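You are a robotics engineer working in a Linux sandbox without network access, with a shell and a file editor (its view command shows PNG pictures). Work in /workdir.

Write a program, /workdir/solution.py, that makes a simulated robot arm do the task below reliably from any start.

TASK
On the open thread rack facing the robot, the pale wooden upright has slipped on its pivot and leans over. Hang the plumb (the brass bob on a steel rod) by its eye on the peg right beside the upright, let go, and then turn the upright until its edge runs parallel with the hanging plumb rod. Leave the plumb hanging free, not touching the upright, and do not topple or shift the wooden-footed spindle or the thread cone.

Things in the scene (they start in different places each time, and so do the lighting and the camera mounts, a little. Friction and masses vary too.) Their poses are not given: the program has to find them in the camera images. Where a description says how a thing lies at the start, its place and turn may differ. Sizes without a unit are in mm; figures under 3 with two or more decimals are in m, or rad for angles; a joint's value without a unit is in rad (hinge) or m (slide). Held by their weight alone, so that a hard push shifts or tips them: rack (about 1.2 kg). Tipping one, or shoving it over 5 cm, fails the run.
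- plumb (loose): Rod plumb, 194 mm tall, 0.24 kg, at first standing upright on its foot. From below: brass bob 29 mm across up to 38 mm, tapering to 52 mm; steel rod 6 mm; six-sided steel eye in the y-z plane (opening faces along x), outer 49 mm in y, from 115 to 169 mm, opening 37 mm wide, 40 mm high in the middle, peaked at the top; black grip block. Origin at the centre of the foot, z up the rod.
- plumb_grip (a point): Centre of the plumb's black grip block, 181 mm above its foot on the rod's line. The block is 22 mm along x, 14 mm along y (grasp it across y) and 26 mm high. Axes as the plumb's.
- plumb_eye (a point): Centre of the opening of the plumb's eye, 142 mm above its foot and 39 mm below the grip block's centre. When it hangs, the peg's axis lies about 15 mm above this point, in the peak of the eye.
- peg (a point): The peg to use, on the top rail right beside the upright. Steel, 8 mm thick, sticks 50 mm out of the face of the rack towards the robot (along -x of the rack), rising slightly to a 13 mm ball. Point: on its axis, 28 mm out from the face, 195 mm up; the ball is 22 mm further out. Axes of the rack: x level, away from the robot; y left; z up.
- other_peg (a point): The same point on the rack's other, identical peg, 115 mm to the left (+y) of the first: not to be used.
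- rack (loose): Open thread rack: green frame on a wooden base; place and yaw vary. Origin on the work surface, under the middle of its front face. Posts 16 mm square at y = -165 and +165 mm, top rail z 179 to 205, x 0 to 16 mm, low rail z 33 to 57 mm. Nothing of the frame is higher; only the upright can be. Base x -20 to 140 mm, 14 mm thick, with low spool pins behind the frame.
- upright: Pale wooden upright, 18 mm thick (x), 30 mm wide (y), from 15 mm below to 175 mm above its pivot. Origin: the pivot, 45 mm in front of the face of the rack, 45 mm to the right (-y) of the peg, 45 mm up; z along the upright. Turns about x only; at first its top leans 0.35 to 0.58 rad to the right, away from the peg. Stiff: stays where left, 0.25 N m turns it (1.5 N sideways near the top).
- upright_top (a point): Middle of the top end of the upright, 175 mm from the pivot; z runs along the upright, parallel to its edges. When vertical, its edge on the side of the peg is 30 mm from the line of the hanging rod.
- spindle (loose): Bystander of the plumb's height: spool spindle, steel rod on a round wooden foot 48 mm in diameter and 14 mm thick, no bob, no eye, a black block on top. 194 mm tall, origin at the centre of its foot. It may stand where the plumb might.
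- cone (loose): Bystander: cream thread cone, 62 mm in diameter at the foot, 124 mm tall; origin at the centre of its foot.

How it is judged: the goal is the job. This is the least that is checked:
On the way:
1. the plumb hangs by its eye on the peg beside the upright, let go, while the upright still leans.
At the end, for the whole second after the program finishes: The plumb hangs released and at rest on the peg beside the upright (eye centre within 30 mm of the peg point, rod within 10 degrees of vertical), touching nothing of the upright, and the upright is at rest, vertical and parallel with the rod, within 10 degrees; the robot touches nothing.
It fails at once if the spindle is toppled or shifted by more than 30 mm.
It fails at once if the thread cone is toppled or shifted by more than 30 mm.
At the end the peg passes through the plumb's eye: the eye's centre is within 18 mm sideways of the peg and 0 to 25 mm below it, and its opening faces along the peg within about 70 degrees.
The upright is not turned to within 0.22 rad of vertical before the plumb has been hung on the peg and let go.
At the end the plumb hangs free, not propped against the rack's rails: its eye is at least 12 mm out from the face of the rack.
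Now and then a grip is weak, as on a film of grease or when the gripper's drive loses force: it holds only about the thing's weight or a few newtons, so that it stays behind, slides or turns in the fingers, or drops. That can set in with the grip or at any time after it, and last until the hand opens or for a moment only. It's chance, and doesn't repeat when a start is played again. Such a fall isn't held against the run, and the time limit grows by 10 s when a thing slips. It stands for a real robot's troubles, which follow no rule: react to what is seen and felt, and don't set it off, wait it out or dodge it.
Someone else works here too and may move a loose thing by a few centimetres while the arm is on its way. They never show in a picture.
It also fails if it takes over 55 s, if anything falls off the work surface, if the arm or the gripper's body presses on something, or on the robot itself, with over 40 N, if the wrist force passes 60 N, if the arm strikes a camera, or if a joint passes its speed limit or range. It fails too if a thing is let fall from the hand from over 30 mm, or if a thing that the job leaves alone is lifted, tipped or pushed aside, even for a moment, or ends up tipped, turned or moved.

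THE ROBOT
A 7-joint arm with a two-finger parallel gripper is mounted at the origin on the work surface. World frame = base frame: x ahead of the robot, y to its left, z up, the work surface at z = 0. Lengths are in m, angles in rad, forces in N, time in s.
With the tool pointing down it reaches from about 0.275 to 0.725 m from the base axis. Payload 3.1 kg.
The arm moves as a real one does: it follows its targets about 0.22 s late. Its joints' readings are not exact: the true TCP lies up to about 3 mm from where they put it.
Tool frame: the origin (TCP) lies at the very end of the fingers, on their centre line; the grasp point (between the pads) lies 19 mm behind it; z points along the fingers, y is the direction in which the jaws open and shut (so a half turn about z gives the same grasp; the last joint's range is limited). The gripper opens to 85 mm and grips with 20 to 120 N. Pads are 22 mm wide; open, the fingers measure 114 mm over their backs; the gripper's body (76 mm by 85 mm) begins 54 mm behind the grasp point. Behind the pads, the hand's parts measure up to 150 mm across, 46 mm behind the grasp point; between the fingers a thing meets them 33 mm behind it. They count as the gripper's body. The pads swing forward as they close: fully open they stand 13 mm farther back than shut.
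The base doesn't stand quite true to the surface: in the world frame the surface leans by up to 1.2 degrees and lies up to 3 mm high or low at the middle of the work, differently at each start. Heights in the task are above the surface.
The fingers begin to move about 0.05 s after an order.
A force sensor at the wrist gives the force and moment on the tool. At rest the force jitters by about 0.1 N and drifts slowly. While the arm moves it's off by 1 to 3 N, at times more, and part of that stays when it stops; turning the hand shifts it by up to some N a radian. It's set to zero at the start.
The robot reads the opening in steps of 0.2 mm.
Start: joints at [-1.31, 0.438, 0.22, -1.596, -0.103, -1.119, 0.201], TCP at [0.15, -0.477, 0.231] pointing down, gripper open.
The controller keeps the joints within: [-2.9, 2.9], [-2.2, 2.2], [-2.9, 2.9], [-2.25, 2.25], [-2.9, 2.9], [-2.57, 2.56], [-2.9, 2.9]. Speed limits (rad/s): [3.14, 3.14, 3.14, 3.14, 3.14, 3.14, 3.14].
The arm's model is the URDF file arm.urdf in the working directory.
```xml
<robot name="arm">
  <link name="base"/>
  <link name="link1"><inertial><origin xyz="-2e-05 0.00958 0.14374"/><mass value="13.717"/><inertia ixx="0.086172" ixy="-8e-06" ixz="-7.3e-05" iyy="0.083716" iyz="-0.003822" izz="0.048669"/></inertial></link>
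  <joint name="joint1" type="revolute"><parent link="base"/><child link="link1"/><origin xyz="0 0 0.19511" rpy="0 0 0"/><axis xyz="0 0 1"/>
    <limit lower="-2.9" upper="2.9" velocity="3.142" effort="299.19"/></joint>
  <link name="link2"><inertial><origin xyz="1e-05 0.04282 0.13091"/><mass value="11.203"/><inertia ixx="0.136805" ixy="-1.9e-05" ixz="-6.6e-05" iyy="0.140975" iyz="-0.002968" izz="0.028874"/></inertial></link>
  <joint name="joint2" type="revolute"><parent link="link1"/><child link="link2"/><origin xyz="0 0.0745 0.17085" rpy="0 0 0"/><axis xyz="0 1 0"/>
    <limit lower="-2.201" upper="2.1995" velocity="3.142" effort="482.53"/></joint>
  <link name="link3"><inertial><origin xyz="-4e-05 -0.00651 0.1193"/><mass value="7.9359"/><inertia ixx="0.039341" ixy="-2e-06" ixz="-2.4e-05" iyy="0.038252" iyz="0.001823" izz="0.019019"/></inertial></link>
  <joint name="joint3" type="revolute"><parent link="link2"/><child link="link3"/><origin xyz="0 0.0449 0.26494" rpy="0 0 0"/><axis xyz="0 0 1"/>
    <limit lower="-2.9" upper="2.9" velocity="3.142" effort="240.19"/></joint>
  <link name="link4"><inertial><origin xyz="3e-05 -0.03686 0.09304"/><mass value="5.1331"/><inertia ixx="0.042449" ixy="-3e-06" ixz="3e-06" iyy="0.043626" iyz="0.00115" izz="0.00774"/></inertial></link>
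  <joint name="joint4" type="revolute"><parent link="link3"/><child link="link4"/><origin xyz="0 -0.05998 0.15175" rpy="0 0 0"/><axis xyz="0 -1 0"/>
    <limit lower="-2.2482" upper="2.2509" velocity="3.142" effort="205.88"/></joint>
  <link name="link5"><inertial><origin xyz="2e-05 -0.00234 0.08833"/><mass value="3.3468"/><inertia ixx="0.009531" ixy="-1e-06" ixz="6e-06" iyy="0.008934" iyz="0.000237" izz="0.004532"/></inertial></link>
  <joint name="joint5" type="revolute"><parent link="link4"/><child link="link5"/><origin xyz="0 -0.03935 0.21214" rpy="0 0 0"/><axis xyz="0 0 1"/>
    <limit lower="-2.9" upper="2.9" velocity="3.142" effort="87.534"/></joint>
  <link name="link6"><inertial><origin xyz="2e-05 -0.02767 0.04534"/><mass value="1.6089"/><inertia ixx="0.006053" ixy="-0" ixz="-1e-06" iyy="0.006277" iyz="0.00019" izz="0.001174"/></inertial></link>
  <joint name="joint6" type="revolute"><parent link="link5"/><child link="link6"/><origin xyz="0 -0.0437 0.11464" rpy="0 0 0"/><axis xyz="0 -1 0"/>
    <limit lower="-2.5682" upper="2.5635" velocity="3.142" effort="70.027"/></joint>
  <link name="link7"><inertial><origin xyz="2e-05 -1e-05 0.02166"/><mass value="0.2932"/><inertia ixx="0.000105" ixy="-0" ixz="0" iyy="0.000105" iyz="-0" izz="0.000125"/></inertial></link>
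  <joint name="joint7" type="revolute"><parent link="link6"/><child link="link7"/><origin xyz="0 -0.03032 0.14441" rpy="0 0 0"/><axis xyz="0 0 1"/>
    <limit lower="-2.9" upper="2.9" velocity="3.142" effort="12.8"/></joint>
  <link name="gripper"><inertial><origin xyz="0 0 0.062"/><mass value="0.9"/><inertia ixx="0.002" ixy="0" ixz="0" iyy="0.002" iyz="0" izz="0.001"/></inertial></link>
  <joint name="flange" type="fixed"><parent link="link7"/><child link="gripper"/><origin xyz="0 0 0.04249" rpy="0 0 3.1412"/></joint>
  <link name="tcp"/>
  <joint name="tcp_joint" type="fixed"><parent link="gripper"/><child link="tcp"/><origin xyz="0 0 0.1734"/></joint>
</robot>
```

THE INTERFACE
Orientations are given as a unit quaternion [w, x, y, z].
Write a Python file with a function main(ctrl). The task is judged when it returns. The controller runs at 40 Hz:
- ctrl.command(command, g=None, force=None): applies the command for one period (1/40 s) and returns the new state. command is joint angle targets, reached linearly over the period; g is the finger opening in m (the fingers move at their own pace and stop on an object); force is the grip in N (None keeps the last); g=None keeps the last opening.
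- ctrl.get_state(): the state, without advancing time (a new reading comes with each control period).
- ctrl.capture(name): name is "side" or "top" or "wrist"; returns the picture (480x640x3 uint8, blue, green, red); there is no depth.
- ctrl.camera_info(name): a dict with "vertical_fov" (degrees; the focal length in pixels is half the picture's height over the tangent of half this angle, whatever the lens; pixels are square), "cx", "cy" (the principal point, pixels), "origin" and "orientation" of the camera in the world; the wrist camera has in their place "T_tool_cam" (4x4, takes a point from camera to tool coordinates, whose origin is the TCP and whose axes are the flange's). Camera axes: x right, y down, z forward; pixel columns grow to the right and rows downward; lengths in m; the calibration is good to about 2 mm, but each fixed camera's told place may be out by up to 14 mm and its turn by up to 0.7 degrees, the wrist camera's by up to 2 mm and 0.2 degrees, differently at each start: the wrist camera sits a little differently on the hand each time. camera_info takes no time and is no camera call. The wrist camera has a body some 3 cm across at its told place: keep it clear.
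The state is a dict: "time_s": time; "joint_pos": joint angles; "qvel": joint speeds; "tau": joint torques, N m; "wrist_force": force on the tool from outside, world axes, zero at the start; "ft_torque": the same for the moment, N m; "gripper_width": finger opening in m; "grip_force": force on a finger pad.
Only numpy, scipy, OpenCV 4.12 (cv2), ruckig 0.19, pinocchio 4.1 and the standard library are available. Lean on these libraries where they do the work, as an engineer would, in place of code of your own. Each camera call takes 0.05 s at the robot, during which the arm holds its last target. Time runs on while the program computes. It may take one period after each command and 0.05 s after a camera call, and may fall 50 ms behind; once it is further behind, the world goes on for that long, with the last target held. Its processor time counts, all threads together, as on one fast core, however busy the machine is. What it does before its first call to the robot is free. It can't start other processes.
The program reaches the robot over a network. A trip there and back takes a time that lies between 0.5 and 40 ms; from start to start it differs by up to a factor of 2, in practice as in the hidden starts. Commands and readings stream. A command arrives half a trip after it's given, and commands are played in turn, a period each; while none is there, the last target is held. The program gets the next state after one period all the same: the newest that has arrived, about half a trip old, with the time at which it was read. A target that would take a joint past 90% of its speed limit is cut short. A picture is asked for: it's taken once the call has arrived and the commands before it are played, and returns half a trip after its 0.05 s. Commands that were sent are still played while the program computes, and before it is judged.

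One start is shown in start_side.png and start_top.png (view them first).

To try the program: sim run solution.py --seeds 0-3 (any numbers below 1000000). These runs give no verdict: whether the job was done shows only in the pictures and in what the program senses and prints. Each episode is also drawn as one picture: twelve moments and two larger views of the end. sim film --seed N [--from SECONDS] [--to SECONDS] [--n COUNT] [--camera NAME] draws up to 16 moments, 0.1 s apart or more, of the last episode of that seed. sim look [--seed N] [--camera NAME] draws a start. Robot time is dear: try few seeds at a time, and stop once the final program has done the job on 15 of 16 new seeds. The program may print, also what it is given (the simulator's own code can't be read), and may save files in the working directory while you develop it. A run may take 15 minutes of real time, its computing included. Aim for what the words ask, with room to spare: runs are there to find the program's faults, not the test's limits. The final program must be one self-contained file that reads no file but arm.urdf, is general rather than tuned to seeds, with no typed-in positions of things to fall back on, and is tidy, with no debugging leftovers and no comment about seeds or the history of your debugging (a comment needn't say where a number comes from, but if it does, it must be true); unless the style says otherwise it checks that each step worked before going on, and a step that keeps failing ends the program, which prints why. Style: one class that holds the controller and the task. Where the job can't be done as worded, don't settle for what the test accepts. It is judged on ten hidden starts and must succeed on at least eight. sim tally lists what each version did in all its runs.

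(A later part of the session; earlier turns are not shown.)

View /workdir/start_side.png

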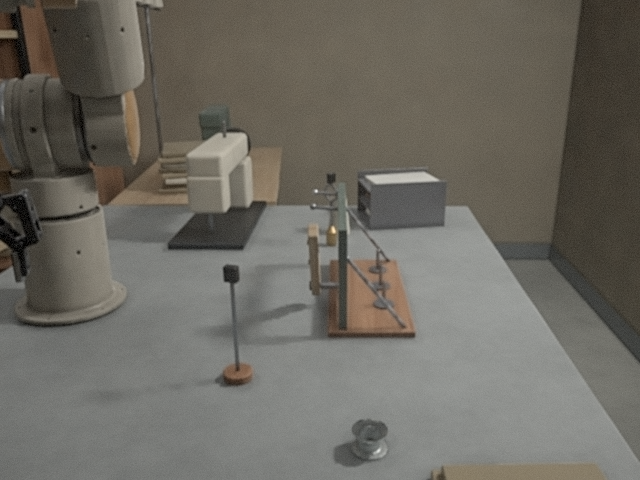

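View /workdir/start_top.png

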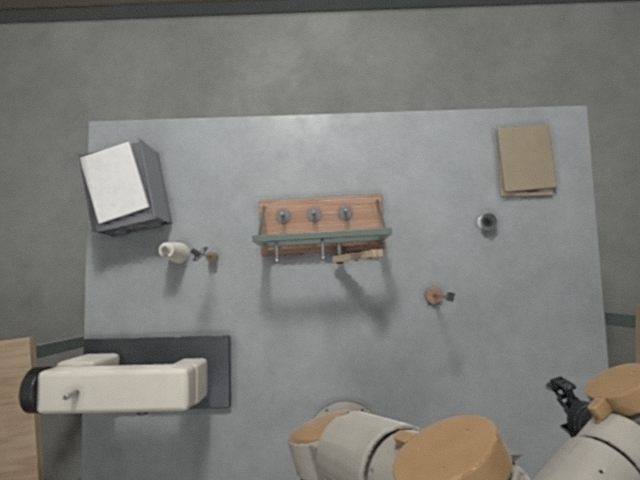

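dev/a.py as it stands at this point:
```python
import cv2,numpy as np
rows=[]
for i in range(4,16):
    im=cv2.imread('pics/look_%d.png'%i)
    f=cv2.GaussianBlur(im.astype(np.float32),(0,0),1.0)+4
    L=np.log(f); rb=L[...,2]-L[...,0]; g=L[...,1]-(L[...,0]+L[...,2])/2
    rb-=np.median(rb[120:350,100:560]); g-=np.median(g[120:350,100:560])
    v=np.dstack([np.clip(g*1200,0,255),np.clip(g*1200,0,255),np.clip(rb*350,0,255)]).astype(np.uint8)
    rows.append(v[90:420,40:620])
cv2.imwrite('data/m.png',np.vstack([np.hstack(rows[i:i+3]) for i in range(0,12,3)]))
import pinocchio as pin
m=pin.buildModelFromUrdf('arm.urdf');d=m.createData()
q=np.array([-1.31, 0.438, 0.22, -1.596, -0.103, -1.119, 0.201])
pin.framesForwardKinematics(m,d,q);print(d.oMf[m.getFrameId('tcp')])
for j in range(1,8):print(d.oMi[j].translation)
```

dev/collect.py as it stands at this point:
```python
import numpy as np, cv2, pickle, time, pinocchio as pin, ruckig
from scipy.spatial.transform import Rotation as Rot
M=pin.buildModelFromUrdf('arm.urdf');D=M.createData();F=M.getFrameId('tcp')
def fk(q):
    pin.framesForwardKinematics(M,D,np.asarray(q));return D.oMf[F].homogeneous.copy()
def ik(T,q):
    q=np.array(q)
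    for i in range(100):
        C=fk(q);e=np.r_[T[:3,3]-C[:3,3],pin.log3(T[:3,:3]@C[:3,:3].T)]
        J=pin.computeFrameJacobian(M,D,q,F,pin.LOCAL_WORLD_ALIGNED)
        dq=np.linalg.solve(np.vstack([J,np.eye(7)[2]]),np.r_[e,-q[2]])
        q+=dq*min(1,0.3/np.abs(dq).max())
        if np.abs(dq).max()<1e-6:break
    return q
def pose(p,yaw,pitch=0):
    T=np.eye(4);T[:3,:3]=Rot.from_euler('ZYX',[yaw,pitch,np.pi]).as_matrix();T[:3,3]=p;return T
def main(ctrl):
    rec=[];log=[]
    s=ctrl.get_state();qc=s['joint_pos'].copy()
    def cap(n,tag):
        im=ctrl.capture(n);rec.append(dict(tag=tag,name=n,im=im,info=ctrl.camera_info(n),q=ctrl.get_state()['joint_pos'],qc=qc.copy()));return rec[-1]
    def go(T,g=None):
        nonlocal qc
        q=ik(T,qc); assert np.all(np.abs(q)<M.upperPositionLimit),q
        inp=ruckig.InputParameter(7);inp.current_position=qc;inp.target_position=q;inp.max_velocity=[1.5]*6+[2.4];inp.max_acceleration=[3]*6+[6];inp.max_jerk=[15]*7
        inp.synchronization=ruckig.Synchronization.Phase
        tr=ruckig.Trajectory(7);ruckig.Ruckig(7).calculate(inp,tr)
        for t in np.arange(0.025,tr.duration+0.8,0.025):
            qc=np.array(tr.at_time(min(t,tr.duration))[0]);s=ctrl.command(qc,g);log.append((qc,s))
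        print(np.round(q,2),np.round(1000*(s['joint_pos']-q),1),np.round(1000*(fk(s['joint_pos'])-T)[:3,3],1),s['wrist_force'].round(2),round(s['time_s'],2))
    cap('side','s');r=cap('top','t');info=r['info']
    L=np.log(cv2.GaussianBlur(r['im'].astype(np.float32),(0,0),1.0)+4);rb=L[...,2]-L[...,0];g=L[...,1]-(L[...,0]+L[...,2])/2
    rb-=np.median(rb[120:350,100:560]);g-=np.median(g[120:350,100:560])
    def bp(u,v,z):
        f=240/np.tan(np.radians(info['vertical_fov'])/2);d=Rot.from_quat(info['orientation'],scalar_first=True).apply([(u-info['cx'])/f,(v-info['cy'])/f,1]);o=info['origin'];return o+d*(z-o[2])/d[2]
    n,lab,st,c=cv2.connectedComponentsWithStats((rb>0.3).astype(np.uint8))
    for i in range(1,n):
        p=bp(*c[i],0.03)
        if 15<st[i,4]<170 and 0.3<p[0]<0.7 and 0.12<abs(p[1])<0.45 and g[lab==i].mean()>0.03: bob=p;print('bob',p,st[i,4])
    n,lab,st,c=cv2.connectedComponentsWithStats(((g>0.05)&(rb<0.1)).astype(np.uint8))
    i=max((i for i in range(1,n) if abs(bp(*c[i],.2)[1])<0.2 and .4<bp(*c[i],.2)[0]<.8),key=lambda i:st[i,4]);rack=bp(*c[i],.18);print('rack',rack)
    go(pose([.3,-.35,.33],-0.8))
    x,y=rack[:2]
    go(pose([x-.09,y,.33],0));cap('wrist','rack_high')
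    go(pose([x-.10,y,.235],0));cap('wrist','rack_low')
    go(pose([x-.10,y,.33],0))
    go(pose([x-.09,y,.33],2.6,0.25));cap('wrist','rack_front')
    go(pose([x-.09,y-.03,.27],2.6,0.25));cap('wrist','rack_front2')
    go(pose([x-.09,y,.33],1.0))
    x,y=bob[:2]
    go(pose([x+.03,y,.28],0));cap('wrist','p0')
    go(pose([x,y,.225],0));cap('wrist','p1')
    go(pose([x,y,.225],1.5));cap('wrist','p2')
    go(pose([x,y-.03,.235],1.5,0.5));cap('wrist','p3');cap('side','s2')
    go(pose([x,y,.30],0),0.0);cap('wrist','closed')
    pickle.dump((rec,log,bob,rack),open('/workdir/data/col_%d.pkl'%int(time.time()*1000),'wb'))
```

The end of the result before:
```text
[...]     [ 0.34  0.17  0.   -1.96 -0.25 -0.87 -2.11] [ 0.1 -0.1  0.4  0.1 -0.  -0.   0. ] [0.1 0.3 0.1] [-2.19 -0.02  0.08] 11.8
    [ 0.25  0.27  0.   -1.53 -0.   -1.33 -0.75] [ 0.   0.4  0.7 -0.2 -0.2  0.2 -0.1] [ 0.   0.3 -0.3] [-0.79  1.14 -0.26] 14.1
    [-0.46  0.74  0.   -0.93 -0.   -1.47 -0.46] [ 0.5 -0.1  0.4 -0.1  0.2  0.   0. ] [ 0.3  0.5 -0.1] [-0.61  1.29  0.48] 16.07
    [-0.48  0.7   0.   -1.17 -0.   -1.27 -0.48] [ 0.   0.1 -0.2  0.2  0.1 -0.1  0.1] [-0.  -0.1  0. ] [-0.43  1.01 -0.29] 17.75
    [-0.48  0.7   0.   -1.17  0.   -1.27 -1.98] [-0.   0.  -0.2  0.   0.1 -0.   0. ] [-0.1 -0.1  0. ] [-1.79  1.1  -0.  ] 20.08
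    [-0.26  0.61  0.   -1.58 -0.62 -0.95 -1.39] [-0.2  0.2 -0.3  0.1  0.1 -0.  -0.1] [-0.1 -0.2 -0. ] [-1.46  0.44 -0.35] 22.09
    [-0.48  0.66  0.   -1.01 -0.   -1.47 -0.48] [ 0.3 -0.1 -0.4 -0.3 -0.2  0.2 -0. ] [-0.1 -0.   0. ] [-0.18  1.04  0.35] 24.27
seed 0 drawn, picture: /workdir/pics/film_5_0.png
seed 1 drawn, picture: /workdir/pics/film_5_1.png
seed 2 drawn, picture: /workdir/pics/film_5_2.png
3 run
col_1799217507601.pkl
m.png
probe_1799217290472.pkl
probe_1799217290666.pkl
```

```bash
cd /workdir; cat > dev/show.py <<'E'
import cv2,numpy as np,pickle,sys
rec=pickle.load(open(sys.argv[1],'rb'))[0]
ims=[r['im'] for r in rec if r['name']=='wrist']
while len(ims)%3: ims.append(ims[0]*0)
cv2.imwrite('data/m.png',np.vstack([np.hstack(ims[i:i+3]) for i in range(0,len(ims),3)]))
E
python3 dev/show.py data/col_*.pkl
cat > dev/a.py <<'E'
import cv2,numpy as np,pickle,glob
ims=[cv2.imread('pics/look_%d.png'%i) for i in [2]+list(range(4,16))]+[pickle.load(open(f,'rb'))['top'][1] for f in glob.glob('data/probe*')]
for im in ims:
    L=np.log(cv2.GaussianBlur(im.astype(np.float32),(0,0),1.0)+4); rb=L[...,2]-L[...,0]; g=L[...,1]-(L[...,0]+L[...,2])/2
    rb-=np.median(rb[120:350,100:560]); g-=np.median(g[120:350,100:560])
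    n,lab,st,c=cv2.connectedComponentsWithStats((rb>0.2).astype(np.uint8))
    print([(c[i].round().tolist(),int(st[i,4]),round(float(rb[lab==i].max()),2),round(float(rb[lab==i].mean()),2),round(float(g[lab==i].mean()),3)) for i in range(1,n) if 5<st[i,4]<500 and 130<c[i,0]<540 and 190<c[i,1]<340])
E
python3 dev/a.py
```

View /workdir/data/m.png

```text
[([245.0, 253.0], 95, 0.34, 0.28, -0.012), ([276.0, 258.0], 338, 0.39, 0.31, -0.013), ([308.0, 262.0], 77, 0.4, 0.31, -0.015), ([439.0, 269.0], 83, 0.4, 0.3, 0.025), ([234.0, 276.0], 226, 0.43, 0.31, -0.021)]
[([321.0, 198.0], 168, 0.39, 0.3, -0.008), ([359.0, 197.0], 326, 0.4, 0.32, -0.009), ([386.0, 197.0], 11, 0.23, 0.22, -0.031), ([427.0, 237.0], 59, 0.37, 0.28, 0.033), ([250.0, 283.0], 184, 0.36, 0.29, -0.018)]
[([327.0, 191.0], 410, 0.42, 0.33, -0.027), ([250.0, 280.0], 206, 0.4, 0.31, -0.034), ([418.0, 278.0], 53, 0.38, 0.29, 0.031)]
[([258.0, 192.0], 375, 0.39, 0.31, -0.014), ([227.0, 191.0], 46, 0.34, 0.26, -0.019), ([215.0, 270.0], 67, 0.42, 0.3, 0.034), ([407.0, 285.0], 200, 0.41, 0.31, -0.022)]
[([399.0, 194.0], 34, 0.22, 0.21, -0.003), ([312.0, 202.0], 160, 0.34, 0.28, -0.022), ([347.0, 204.0], 352, 0.36, 0.29, -0.023), ([376.0, 205.0], 25, 0.26, 0.23, -0.026), ([237.0, 251.0], 27, 0.26, 0.23, 0.021), ([424.0, 268.0], 193, 0.36, 0.29, -0.03)]
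[([268.0, 225.0], 72, 0.36, 0.28, -0.012), ([300.0, 228.0], 334, 0.41, 0.31, -0.013), ([387.0, 280.0], 49, 0.34, 0.27, 0.036), ([250.0, 296.0], 187, 0.37, 0.29, -0.023)]
[([314.0, 227.0], 317, 0.39, 0.31, -0.023), ([343.0, 226.0], 28, 0.35, 0.28, -0.022), ([279.0, 229.0], 141, 0.4, 0.3, -0.024), ([233.0, 278.0], 33, 0.32, 0.26, 0.029), ([402.0, 289.0], 187, 0.39, 0.3, -0.033)]
[([356.0, 195.0], 376, 0.37, 0.3, -0.018), ([320.0, 199.0], 201, 0.37, 0.29, -0.017), ([217.0, 245.0], 53, 0.35, 0.27, 0.035), ([428.0, 295.0], 188, 0.35, 0.28, -0.026)]
[([299.0, 204.0], 144, 0.36, 0.29, -0.023), ([333.0, 208.0], 374, 0.39, 0.31, -0.021), ([361.0, 212.0], 59, 0.35, 0.27, -0.023), ([260.0, 266.0], 163, 0.35, 0.28, -0.032), ([411.0, 273.0], 63, 0.35, 0.27, 0.027)]
[([318.0, 191.0], 38, 0.29, 0.25, -0.011), ([349.0, 195.0], 105, 0.27, 0.24, -0.009), ([399.0, 201.0], 145, 0.28, 0.24, -0.008), ([314.0, 203.0], 158, 0.42, 0.32, -0.027), ([348.0, 207.0], 380, 0.45, 0.34, -0.032), ([426.0, 274.0], 211, 0.43, 0.33, -0.041), ([263.0, 280.0], 40, 0.32, 0.26, 0.034)]
[([518.0, 195.0], 62, 0.21, 0.2, 0.017), ([230.0, 217.0], 64, 0.36, 0.28, -0.028), ([261.0, 220.0], 343, 0.44, 0.34, -0.028), ([294.0, 224.0], 106, 0.45, 0.33, -0.027), ([389.0, 237.0], 59, 0.38, 0.28, 0.024), ([245.0, 279.0], 205, 0.42, 0.32, -0.037)]
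[([221.0, 214.0], 16, 0.23, 0.22, -0.026), ([250.0, 216.0], 311, 0.32, 0.27, -0.028), ([283.0, 218.0], 118, 0.32, 0.27, -0.027), ([361.0, 251.0], 27, 0.29, 0.24, 0.026), ([241.0, 278.0], 146, 0.3, 0.25, -0.032)]
[([399.0, 191.0], 480, 0.35, 0.26, 0.011), ([348.0, 192.0], 260, 0.33, 0.27, -0.015), ([311.0, 195.0], 136, 0.39, 0.29, -0.015), ([282.0, 255.0], 32, 0.31, 0.25, 0.023), ([418.0, 267.0], 170, 0.34, 0.26, -0.026)]
[([267.0, 208.0], 109, 0.4, 0.3, -0.031), ([298.0, 212.0], 423, 0.42, 0.33, -0.033), ([329.0, 216.0], 115, 0.41, 0.31, -0.034), ([219.0, 263.0], 224, 0.54, 0.37, -0.042), ([357.0, 287.0], 15, 0.26, 0.23, 0.025)]
[([349.0, 193.0], 18, 0.21, 0.2, 0.013), ([281.0, 216.0], 388, 0.4, 0.31, -0.019), ([250.0, 221.0], 103, 0.37, 0.29, -0.02), ([407.0, 240.0], 45, 0.33, 0.27, 0.02), ([256.0, 283.0], 199, 0.39, 0.3, -0.029)]
```

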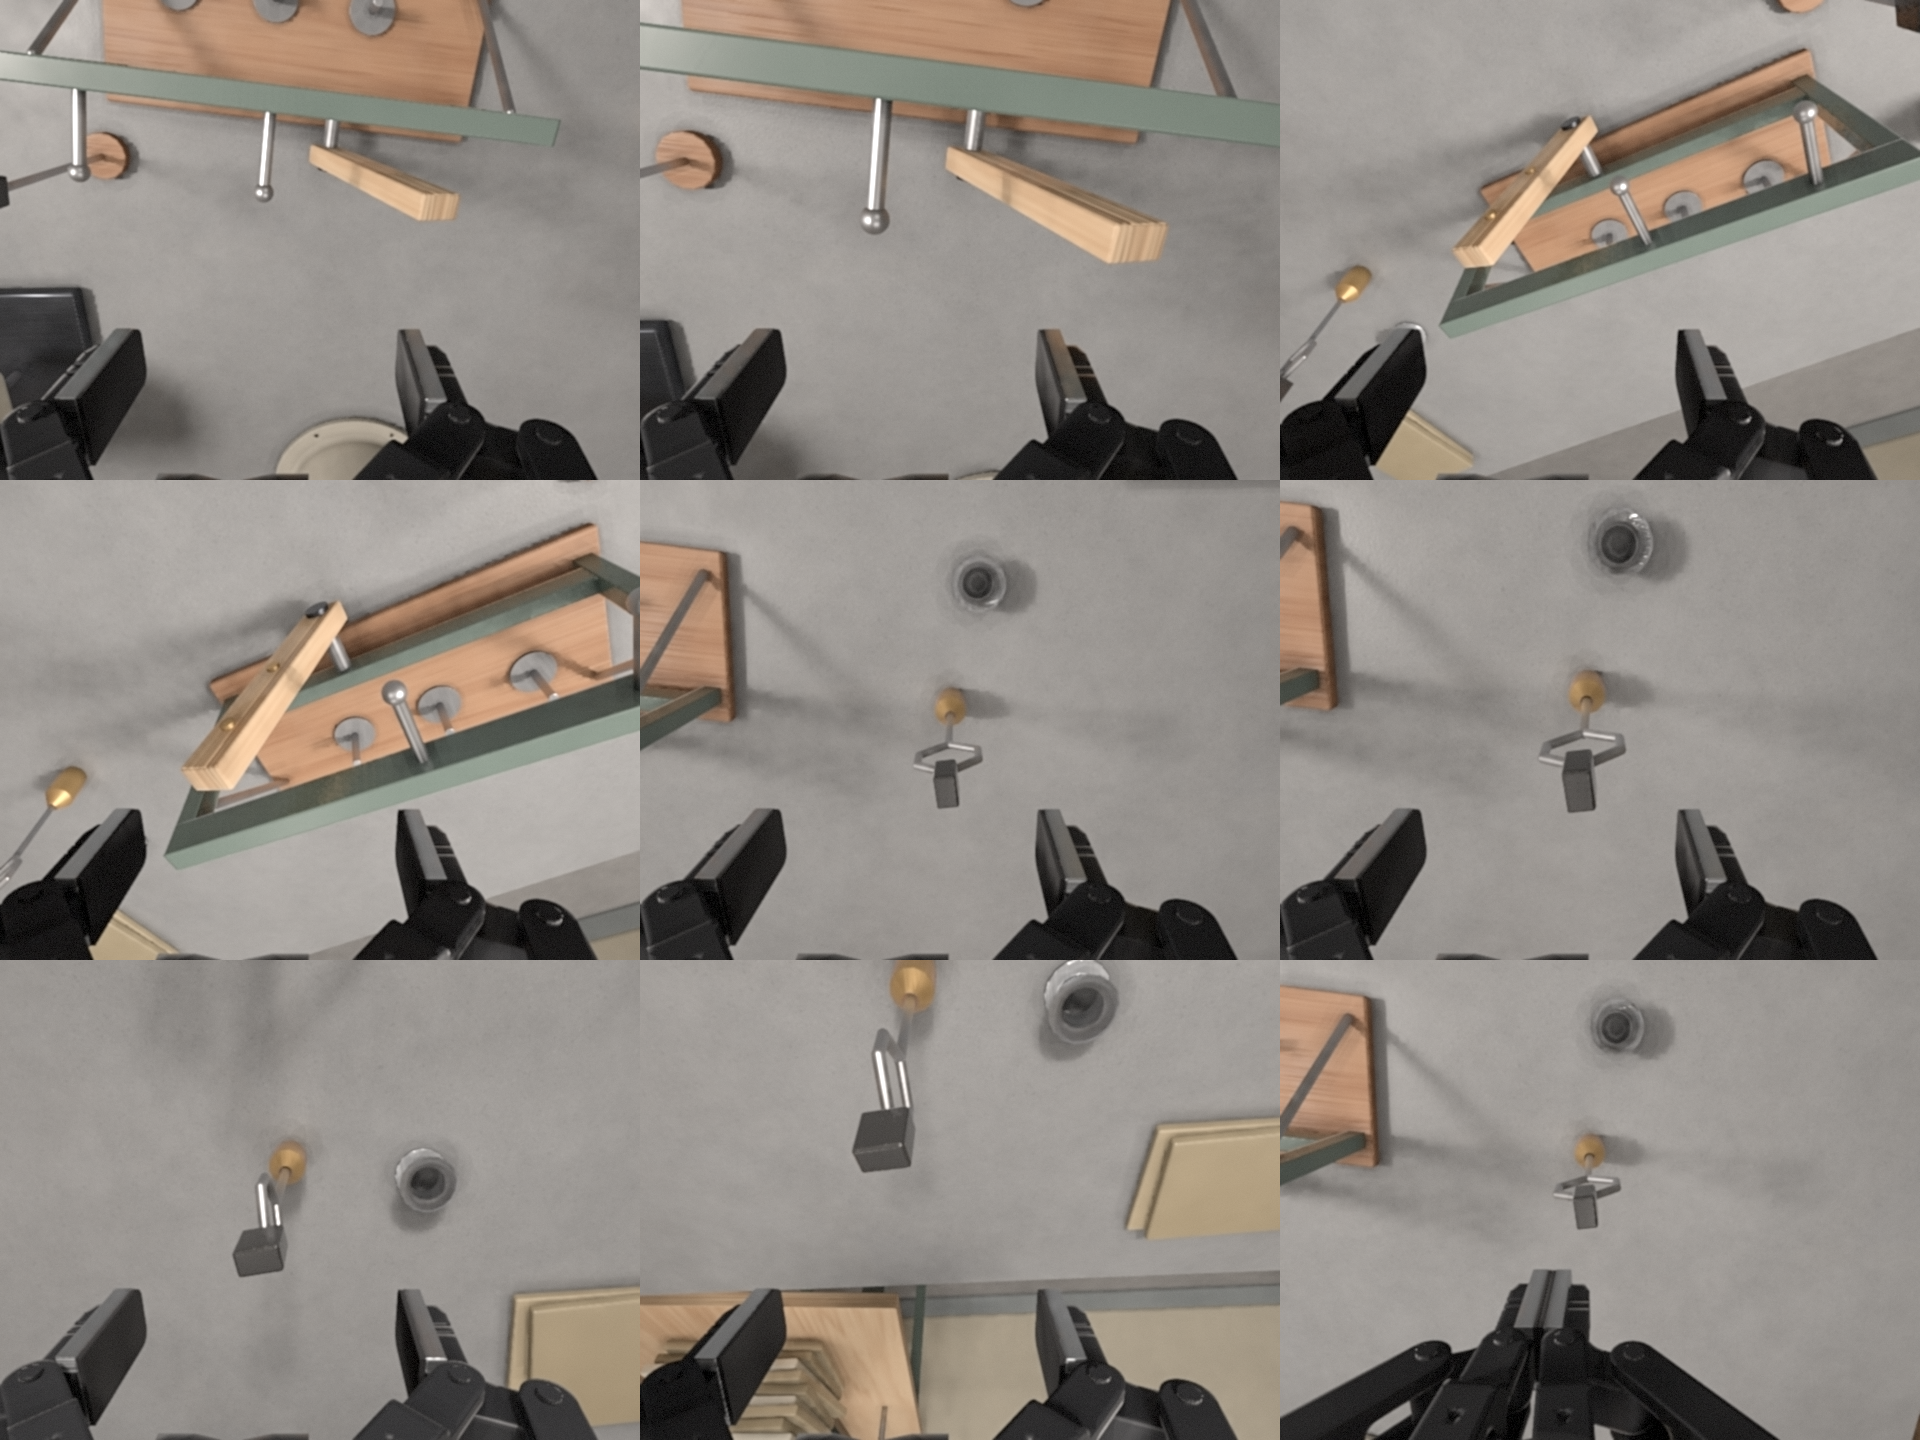

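```bash
cd /workdir; cat > dev/vision.py <<'E'
from collections import namedtuple

import cv2
import numpy as np
import pinocchio as pin
import ruckig
from scipy.optimize import least_squares
from scipy.spatial import ConvexHull
from scipy.spatial.transform import Rotation

cv2.setNumThreads(1)
K1 = {'wrist': 0.0}

Part = namedtuple("Part", "material vertices planes")
View = namedtuple("View", "pose focal centre maps hand")


def frame(xyz=(0, 0, 0), yaw=0.0, pitch=0.0, roll=0.0):
    pose = np.eye(4)
    pose[:3, :3] = pin.rpy.rpyToMatrix(float(roll), float(pitch), float(yaw))
    pose[:3, 3] = xyz
    return pose


def apply(pose, points):
    return np.asarray(points) @ pose[:3, :3].T + pose[:3, 3]


def solid(material, vertices_mm):
    vertices = np.asarray(vertices_mm, float) / 1000
    return Part(material, vertices, np.unique(ConvexHull(vertices).equations.round(6), axis=0))


def box(material, xs, ys, zs):
    return solid(material, [(x, y, z) for x in xs for y in ys for z in zs])


def turned(material, start, end, profile, sides=16):
    """Solid of revolution; profile lists (share of the way from start to end, radius)."""
    start, axis = np.array(start, float), np.subtract(end, start)
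    u, v = np.linalg.svd(axis[None])[2][1:]
    angles = np.arange(sides) * 2 * np.pi / sides
    ring = np.outer(np.cos(angles), u) + np.outer(np.sin(angles), v)
    return solid(material, np.vstack([start + s * axis + r * ring for s, r in profile]))


def bar(start, end, radius):
    return turned("steel", start, end, [(0, radius), (1, radius)], 10)


def ball(centre, radius):
    rings = [((1 - np.cos(a)) / 2, radius * np.sin(a)) for a in np.linspace(0.3, np.pi - 0.3, 5)]
    return turned("steel", np.subtract(centre, (0, 0, radius)), np.add(centre, (0, 0, radius)), rings, 12)

def rack_parts(by=175,ry=173,rise=0.1):
    return [box("wood", (-20, 140), (-by, by), (0, 14)),
        box("green", (0, 16), (-ry, ry), (179, 205)),
        box("green", (0, 16), (-165, 165), (33, 57)),
        *[box("green", (0, 16), (y - 8, y + 8), (14, 205)) for y in (-165, 165)],
        *[bar((0, y, 195-28*rise), (-50, y, 195+22*rise), 4) for y in (0, 115)],
        *[ball((-50, y, 195+22*rise), 6.5) for y in (0, 115)]]
RACK=rack_parts()
UPRIGHT = [box("wood", (-9, 9), (-15, 15), (-15, 175))]
EYE_CORNERS = [(0, 24.8 * np.sin(a), 142 + 24.3 * np.cos(a)) for a in np.arange(7) * np.pi / 3]
PLUMB = [turned("brass", (0, 0, 0), (0, 0, 52), [(0, 14.5), (38 / 52, 14.5), (1, 4)]),
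         box("black", (-11, 11), (-7, 7), (168, 194)),
         bar((0, 0, 52), (0, 0, 117), 3),
         *[bar(a, b, 3) for a, b in zip(EYE_CORNERS, EYE_CORNERS[1:])]]

def material_maps(image):
    log = np.log(cv2.GaussianBlur(image.astype(np.float32), (0, 0), 0.8) + 4)
    warm = log[..., 2] - log[..., 0]
    green = log[..., 1] - (log[..., 0] + log[..., 2]) / 2
    light = log.mean(axis=2)
    grey = (np.abs(warm[::4, ::4]) < 0.25) & (light[::4, ::4] > np.log(50))
    warm, green, light = (c - np.median(c[::4, ::4][grey]) for c in (warm, green, light))
    return {"green": np.clip((green - 0.3 * np.maximum(warm, 0)) / 0.1, 0, 1),
            "wood": np.clip(warm / 0.45, 0, 1),
            "brass": np.clip(warm / 0.8, 0, 1) * np.clip(green / 0.04, 0, 1),
            "black": np.clip(-light / 0.7, 0, 1.5),
            "steel": light / 0.5}

def project(view, points):
    local = (np.asarray(points) - view.pose[:3, 3]) @ view.pose[:3, :3]
    xy = local[..., :2] / np.maximum(local[..., 2:], 0.01)
    r2=np.minimum((xy**2).sum(-1,keepdims=True),1.2)
    return view.centre + view.focal * xy*(1+K1['wrist']*r2)

def hidden(points, eye, part):
    """Which of the points does the convex part hide from the eye (all in the part's frame)?"""
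    normals, offsets = part.planes[:, :3], part.planes[:, 3] + 3e-4
    rate = (points - eye) @ normals.T
    with np.errstate(divide="ignore", invalid="ignore"):
        crossing = -(normals @ eye + offsets) / rate
    enter = np.where(rate < 0, crossing, 0).max(axis=1)
    leave = np.where(rate >= 0, crossing, 1).min(axis=1)
    return enter < np.minimum(leave, 1)

def outline(view, bodies, poses, step=5.0):
    rows = []
    for index, (body, pose) in enumerate(zip(bodies, poses)):
        for part in body:
            pixels = project(view, apply(pose, part.vertices))
            hull = cv2.convexHull(pixels.astype(np.float32), returnPoints=False).ravel()
            hull = np.append(hull, hull[0])
            sides = np.diff(pixels[hull], axis=0)
            lengths = np.linalg.norm(sides, axis=1) + 1e-9
            ends = np.cumsum(lengths)
            along = np.arange(step / 2, ends[-1], max(step, ends[-1] / 200))
            k = np.searchsorted(ends, along)
            share = ((ends[k] - along) / lengths[k])[:, None]
            points = share * part.vertices[hull[k]] + (1 - share) * part.vertices[hull[k + 1]]
            normals = sides[k][:, ::-1] * (1, -1) / lengths[k, None]
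            rows.append((np.full(len(k), index), np.full(len(k), part.material), points, normals))
    owner, material, points, normals = (np.concatenate(c) for c in zip(*rows))
    world = place(poses, owner, points)
    pixels = project(view, world)
    keep = np.all((pixels > 6) & (pixels < (633, 473)), axis=1)
    for body, pose in [*zip(bodies, poses), *view.hand]:
        inverse = np.linalg.inv(pose)
        local, eye = apply(inverse, world), apply(inverse, view.pose[:3, 3])
        for part in body:
            keep[keep] = ~hidden(local[keep], eye, part)
    return owner[keep], material[keep], points[keep], normals[keep], pixels[keep]

def place(poses, owner, points):
    poses = np.asarray(poses)[owner]
    return np.einsum("nij,nj->ni", poses[:, :3, :3], points) + poses[:, :3, 3]

def edge_strength(view, material, pixels, normals, reach):
    """Strength of each point's own kind of edge at whole pixels along its normal."""
    steps = np.arange(-reach - 1, reach + 2)
    grid = (pixels[:, None] + steps[:, None] * normals[:, None]).astype(np.float32)
    strength = np.zeros((len(pixels), 2 * reach + 1))
    for name in np.unique(material):
        rows = material == name
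        profile = cv2.remap(view.maps[name], grid[rows], None, cv2.INTER_LINEAR, borderMode=cv2.BORDER_REPLICATE)
        drop = profile[:, :-2] - profile[:, 2:]
        strength[rows] = np.abs(drop) if name == "steel" else np.maximum(drop, 0)
    return strength

def fit(views, bodies, poses_of, guess, spread, reaches):
    guess = np.array(guess, float)
    x = guess
    for reach in reaches:
        matches = []
        for view in views:
            owner, material, points, normals, pixels = outline(view, bodies, poses_of(x))
            strength = edge_strength(view, material, pixels, normals, reach)
            steps = np.arange(-reach, reach + 1)
            best = np.argmax(strength * np.exp(-0.5 * (steps / reach) ** 2), axis=1).clip(1, 2 * reach - 1)
            a, b, c = (strength[np.arange(len(best)), best + i] for i in (-1, 0, 1))
            shift = steps[best] + np.clip(0.5 * (c - a) / np.maximum(2 * b - a - c, 1e-6), -1, 1)
            found = (b > 0.1)
            weight = np.minimum(b / 0.3, 1) * found * np.where(material == "steel", 0.5, 1)
            matches.append((view, owner, points, normals, pixels + shift[:, None] * normals, weight, material))
        soft = max(1.0, reach / 4)
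        def errors(x):
            poses = poses_of(x)
            return np.concatenate([((project(v, place(poses, o, p)) - t) * n).sum(axis=1) for v, o, p, n, t, w, m in matches])
        weight = np.concatenate([m[5] for m in matches])
        def residuals(x):
            e = errors(x)
            return np.r_[0.5 * weight * e / np.sqrt(1 + (e / soft) ** 2)**0.8, (x - guess) / spread]
        x = least_squares(residuals, x, x_scale=spread, max_nfev=8, ftol=1e-3).x
    good = (weight > 0) & (np.abs(errors(x)) < 1.5)
    material = np.concatenate([m[6] for m in matches])
    return x, {str(n): round(float(good[material == n].mean()),2) for n in np.unique(material)}, np.median(np.abs(errors(x))[weight>0.6])

def rack_poses(x):
    rack = frame(x[:3], *x[3:6])
    return [rack, rack @ frame((-0.045, -0.045, 0.045), roll=x[6])]
def hand_parts(width):
    h=width*500; back=13*(width/0.085)**2
    return [box("",(-13,13),(s*(h-1),s*(h+17)),(-60,2-back)) for s in (-1,1)]+[box("",(-22,22),(-80,80),(-90,-30-back))]
E
cat > dev/util.py <<'E'
import pickle,glob
from vision import *
M=pin.buildModelFromUrdf('/workdir/arm.urdf');D=M.createData();F=M.getFrameId('tcp')
def fk(q):
    pin.framesForwardKinematics(M,D,np.asarray(q));return D.oMf[F].homogeneous.copy()
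def mk(r):
    i=r['info'];T=fk(r['q'])
    if r['name']=='wrist': P=T@i['T_tool_cam'];hand=[(hand_parts(r.get('w',0.085)),T)]
    else:
        P=frame(i['origin']);P[:3,:3]=Rotation.from_quat(i['orientation'],scalar_first=True).as_matrix();hand=[]
    return View(P,240/np.tan(np.radians(i['vertical_fov'])/2),np.array([i['cx'],i['cy']]),material_maps(r['im']),hand)
def draw(r,v,bodies,poses,s=2):
    im=cv2.resize(r['im'],None,fx=s,fy=s,interpolation=cv2.INTER_CUBIC)
    o,m,p,n,px=outline(v,bodies,poses)
    for a,b in zip(px,n):
        c=((a+.5)*s-.5).round().astype(int);cv2.circle(im,tuple(c.tolist()),1,(255,0,0),-1)
    return im
E
cat > dev/b.py <<'E'
from util import *
import time
rec,log,bob,rack=pickle.load(open(sorted(glob.glob('/workdir/data/col_*'))[0],'rb'))
R={r['tag']:r for r in rec};V={k:mk(r) for k,r in R.items()}
sp=np.array([.05,.05,.005,.3,.015,.015,.2])
x,sup,e=fit([V['t']],[RACK,UPRIGHT],rack_poses,[rack[0]-.008,rack[1],0,-.15,0,0,.45],sp,[12,8,5,3]);print(x,sup,e)
tags=['rack_high','rack_low','rack_front','rack_front2']
t=time.time();x,sup,e=fit([V[k] for k in tags],[RACK,UPRIGHT],rack_poses,x,sp,[30,20,12,6,4,3]);print(x,sup,e,time.time()-t)
ims=[draw(R[k],V[k],[RACK,UPRIGHT],rack_poses(x),1.5) for k in tags]
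cv2.imwrite('/workdir/data/m.png',np.vstack([np.hstack(ims[:2]),np.hstack(ims[2:])]))
for k in (-.15,-.1,-.05,0,.05):
    K1['wrist']=k
    y,sup,e=fit([V[k] for k in tags],[RACK,UPRIGHT],rack_poses,x,sp,[8,6,4,3]);print(k,y.round(4),sup,e)
E
cd dev; python3 b.py
```

View /workdir/data/m.png

```text
[ 0.51754842  0.07466822  0.00161106 -0.12705186 -0.02440678  0.00299033
  0.43271623] {'green': 0.64, 'steel': 0.9, 'wood': 0.72} 0.49726202772974437
[ 0.49862928  0.07280636  0.00120024 -0.12123426  0.00702845  0.01223083
  0.37279109] {'green': 0.37, 'steel': 0.57, 'wood': 0.42} 1.2679557020947534 0.1874096393585205
-0.15 [ 0.5004  0.0699  0.003  -0.1287  0.0042 -0.0007  0.3832] {'green': 0.25, 'steel': 0.35, 'wood': 0.53} 1.1468052210648831
-0.1 [ 0.5001  0.0721  0.003  -0.1214  0.0045  0.0079  0.3808] {'green': 0.27, 'steel': 0.48, 'wood': 0.56} 1.2628279305291734
-0.05 [ 0.4995  0.0731  0.0015 -0.1203  0.0055  0.0141  0.3786] {'green': 0.37, 'steel': 0.52, 'wood': 0.47} 1.1703868899279224
0 [ 0.4985  0.0733  0.0011 -0.1206  0.0079  0.0145  0.3738] {'green': 0.39, 'steel': 0.55, 'wood': 0.43} 1.1909068466814863
0.05 [ 0.4978  0.0713  0.0013 -0.1174  0.0087  0.0058  0.3632] {'green': 0.32, 'steel': 0.5, 'wood': 0.45} 0.9156388992280629
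```

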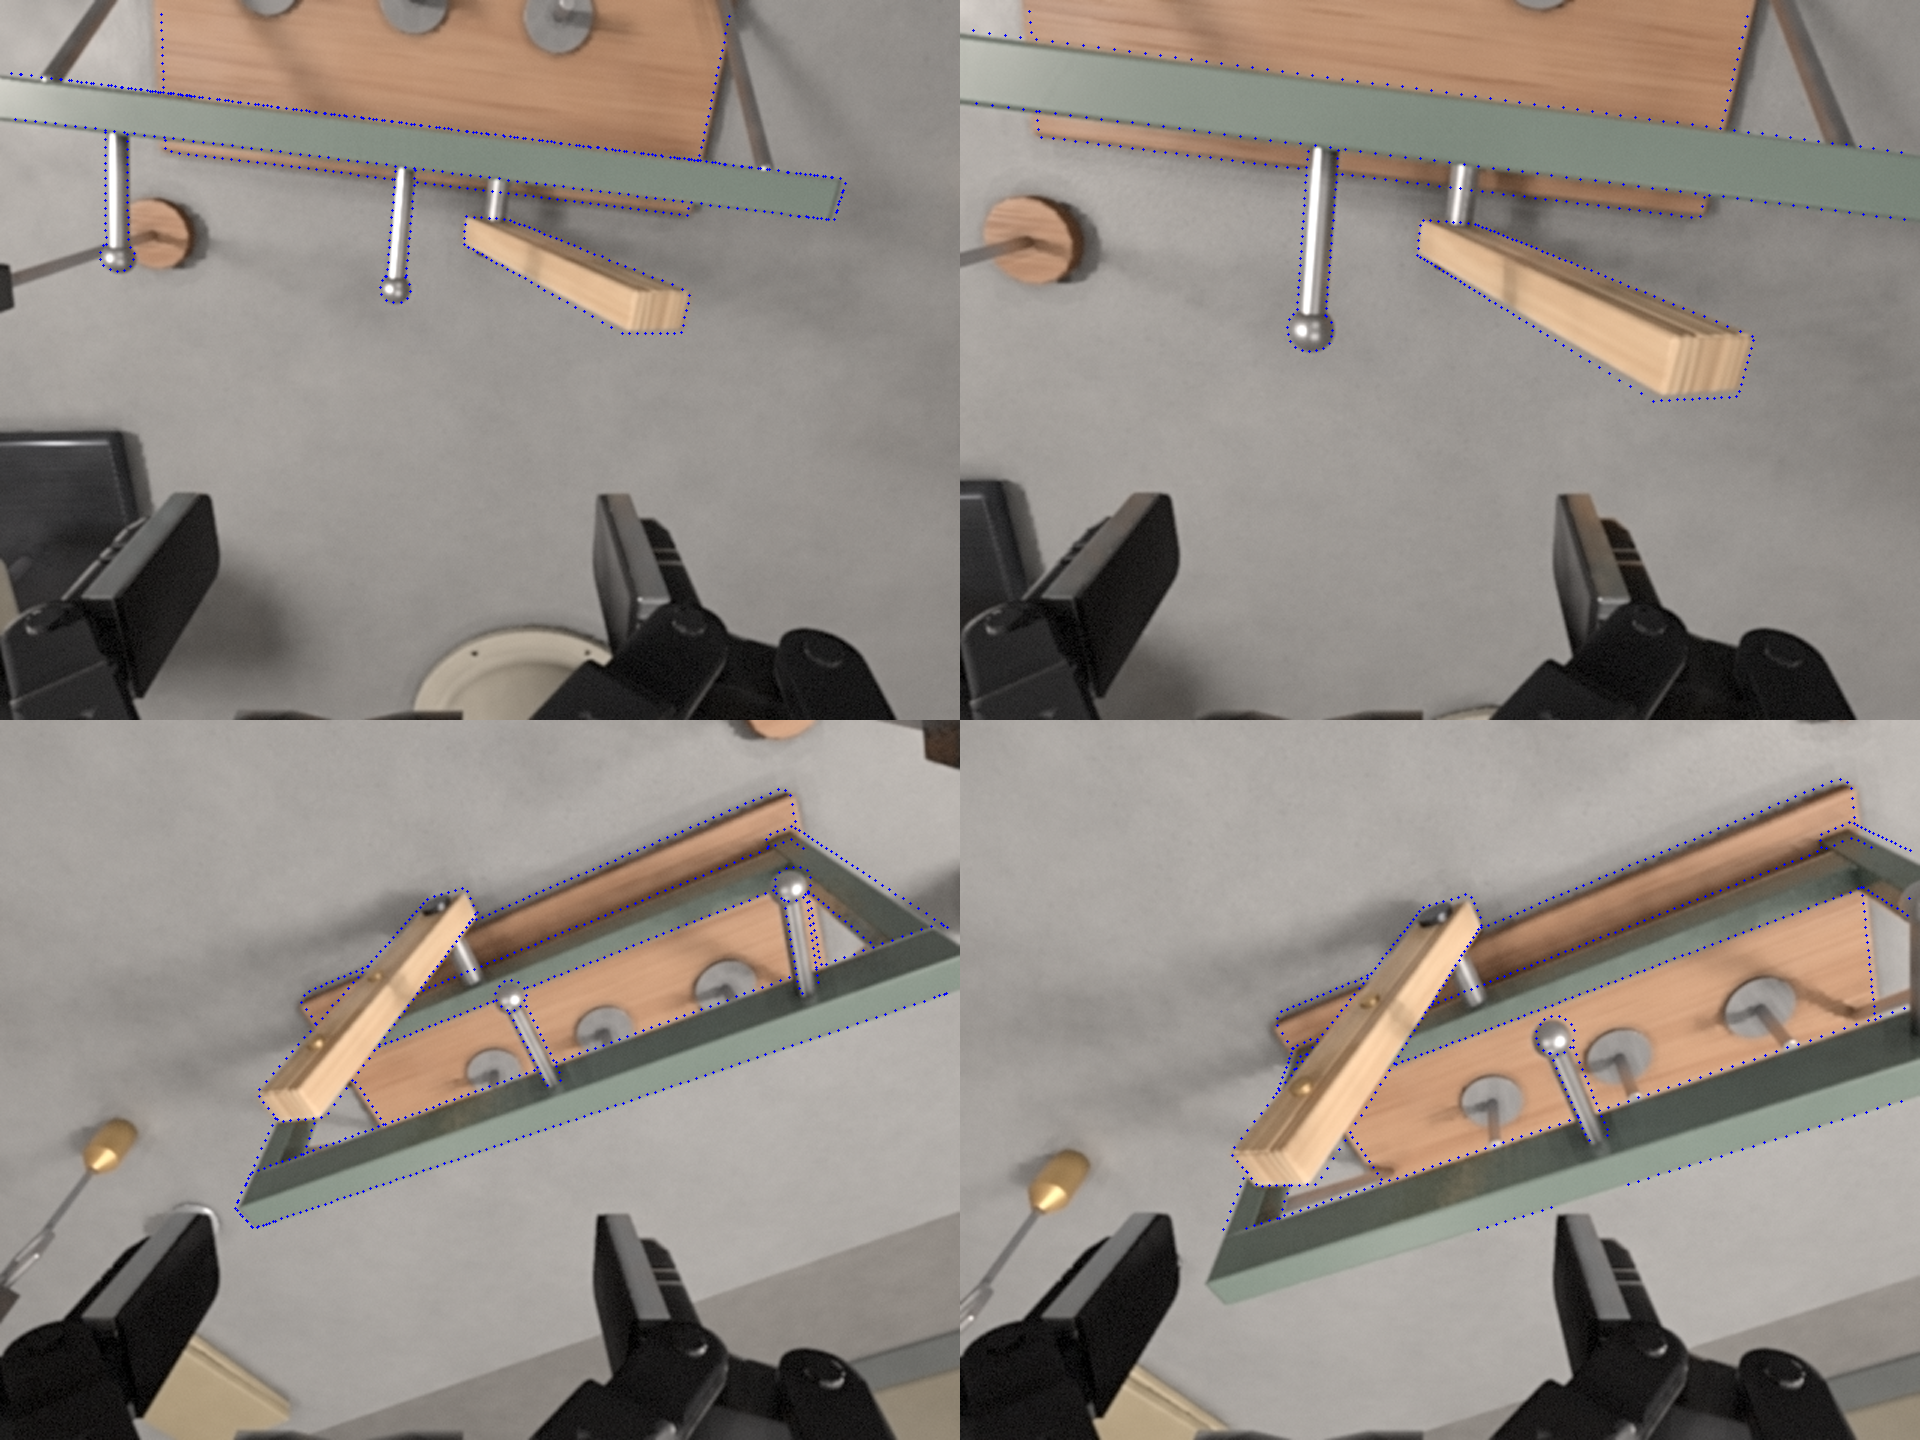

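```bash
cd /workdir/dev; cat > c.py <<'E'
from util import *
import time
rec,log,bob,rack=pickle.load(open(sorted(glob.glob('/workdir/data/col_*'))[0],'rb'))
R={r['tag']:r for r in rec};V={k:mk(r) for k,r in R.items()}
sp=np.array([.05,.05,.01,.3,.03,.03,.2])
x=np.array([0.4985,0.0733,0.0011,-0.1206,0.0079,0.0145,0.3738])
tags=['rack_high','rack_low','rack_front','rack_front2']
for by in (175,178,180,183):
  RACK=rack_parts(by=by)
  for k in (-.1,-.06,-.03,0,.03):
    K1['wrist']=k
    out=[fit([V[t]],[RACK,UPRIGHT],rack_poses,x,sp,[10,6,4,3,3]) for t in tags]
    print(by,k,[(round(float(o[2]),2),o[1]['wood'],o[1]['green']) for o in out])
    if by==180 and k in(0,-.06):
        for o in out: print('    ',o[0].round(4),apply(rack_poses(o[0])[0],(-.028,0,.195)).round(4))
# tracking lag
q=np.array([l[0] for l in log]);m=np.array([l[1]['joint_pos'] for l in log])
for i in range(25,80,3): print(i,q[i,0].round(4),m[i,0].round(4),log[i][1]['qvel'][0].round(3))
print([round(l[1]['gripper_width'],4) for l in log[-88:-50]])
E
python3 c.py
```

```text
175 -0.1 [(0.91, 0.7, 0.45), (0.71, 0.75, 0.41), (0.67, 0.54, 0.36), (0.95, 0.45, 0.3)]
175 -0.06 [(0.66, 0.77, 0.62), (0.82, 0.67, 0.63), (0.39, 0.53, 0.38), (0.69, 0.51, 0.14)]
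175 -0.03 [(0.9, 0.8, 0.64), (0.68, 0.7, 0.69), (0.25, 0.53, 0.39), (0.69, 0.37, 0.45)]
175 0 [(0.9, 0.8, 0.56), (0.63, 0.69, 0.69), (0.26, 0.54, 0.41), (0.85, 0.31, 0.33)]
175 0.03 [(0.52, 0.48, 0.81), (0.47, 0.74, 0.65), (0.44, 0.54, 0.44), (0.68, 0.35, 0.34)]
178 -0.1 [(0.84, 0.74, 0.46), (0.68, 0.64, 0.49), (0.63, 0.58, 0.35), (0.86, 0.48, 0.3)]
178 -0.06 [(0.64, 0.79, 0.62), (0.78, 0.68, 0.58), (0.42, 0.58, 0.39), (0.58, 0.54, 0.28)]
178 -0.03 [(0.8, 0.81, 0.6), (0.66, 0.72, 0.64), (0.29, 0.6, 0.39), (0.7, 0.6, 0.16)]
178 0 [(1.0, 0.81, 0.57), (0.56, 0.78, 0.67), (0.3, 0.56, 0.42), (0.7, 0.64, 0.21)]
178 0.03 [(0.5, 0.48, 0.81), (0.39, 0.81, 0.64), (0.46, 0.63, 0.44), (0.62, 0.26, 0.43)]
180 -0.1 [(0.82, 0.77, 0.45), (0.72, 0.7, 0.49), (0.77, 0.58, 0.34), (0.79, 0.53, 0.3)]
180 -0.06 [(0.63, 0.86, 0.63), (0.72, 0.74, 0.53), (0.49, 0.63, 0.4), (0.78, 0.63, 0.12)]
     [ 0.4994  0.0724  0.0024 -0.1214  0.0075  0.011   0.3751] [0.4728 0.0735 0.1976]
     [ 0.499   0.0707 -0.0034 -0.1274  0.0056 -0.0008  0.4011] [0.4723 0.0743 0.1917]
     [ 0.5016  0.0741  0.002  -0.1141 -0.0066  0.021   0.3693] [0.472  0.0734 0.1967]
     [ 0.5012  0.0739  0.0042 -0.1135 -0.0078  0.0155  0.38  ] [0.4715 0.0742 0.1989]
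180 -0.03 [(0.74, 0.9, 0.55), (0.57, 0.77, 0.62), (0.32, 0.68, 0.41), (0.55, 0.66, 0.18)]
180 0 [(0.77, 0.95, 0.49), (0.48, 0.81, 0.66), (0.29, 0.71, 0.42), (0.49, 0.67, 0.23)]
     [ 0.4979  0.0731 -0.0016 -0.1186  0.007   0.0118  0.3857] [0.4712 0.074  0.1936]
     [ 0.4986  0.0724 -0.0042 -0.1186  0.0023  0.0063  0.3996] [0.4711 0.0744 0.1908]
     [ 0.5037  0.071  -0.0029 -0.1204 -0.0016  0.0111  0.3873] [0.4753 0.0722 0.1921]
     [ 0.5039  0.0709 -0.002  -0.1209 -0.0023  0.0065  0.3989] [0.4755 0.0731 0.1929]
180 0.03 [(0.73, 0.46, 0.81), (0.37, 0.86, 0.64), (0.37, 0.7, 0.43), (0.35, 0.28, 0.41)]
183 -0.1 [(0.78, 0.83, 0.48), (0.67, 0.79, 0.44), (0.62, 0.64, 0.32), (0.87, 0.57, 0.21)]
183 -0.06 [(0.53, 0.85, 0.65), (0.63, 0.79, 0.49), (0.4, 0.59, 0.38), (0.88, 0.66, 0.13)]
183 -0.03 [(0.9, 0.89, 0.6), (0.57, 0.84, 0.59), (0.26, 0.61, 0.39), (0.64, 0.67, 0.19)]
183 0 [(0.67, 0.55, 0.68), (0.42, 0.84, 0.6), (0.26, 0.63, 0.4), (0.46, 0.66, 0.2)]
183 0.03 [(0.68, 0.52, 0.78), (0.46, 0.82, 0.62), (0.53, 0.6, 0.44), (0.44, 0.63, 0.2)]
25 -0.9215 -1.1464 0.863
28 -0.8555 -1.0781 0.947
31 -0.8042 -1.006 0.96
34 -0.7698 -0.9359 0.893
37 -0.7518 -0.8737 0.754
40 -0.7456 -0.8238 0.572
43 -0.7449 -0.7883 0.376
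46 -0.7449 -0.7664 0.209
49 -0.7449 -0.7556 0.091
52 -0.7449 -0.7511 0.037
55 -0.7449 -0.7491 0.017
58 -0.7449 -0.7481 0.013
61 -0.7449 -0.7474 0.009
64 -0.7449 -0.7467 0.007
67 -0.7449 -0.7461 0.006
70 -0.7449 -0.7457 0.004
73 -0.7449 -0.7454 0.004
76 -0.7446 -0.7452 0.002
79 -0.74 -0.745 0.001
[0.0855, 0.0855, 0.0855, 0.0855, 0.0855, 0.0855, 0.0855, 0.0855, 0.0855, 0.0855, 0.0829, 0.0798, 0.0766, 0.0732, 0.0698, 0.0662, 0.0627, 0.0591, 0.0553, 0.0517, 0.0479, 0.0439, 0.0401, 0.0362, 0.0322, 0.0283, 0.0242, 0.0202, 0.0163, 0.0123, 0.0084, 0.0046, 0.0011, 0.0002, 0.0, 0.0, 0.0, 0.0]
```

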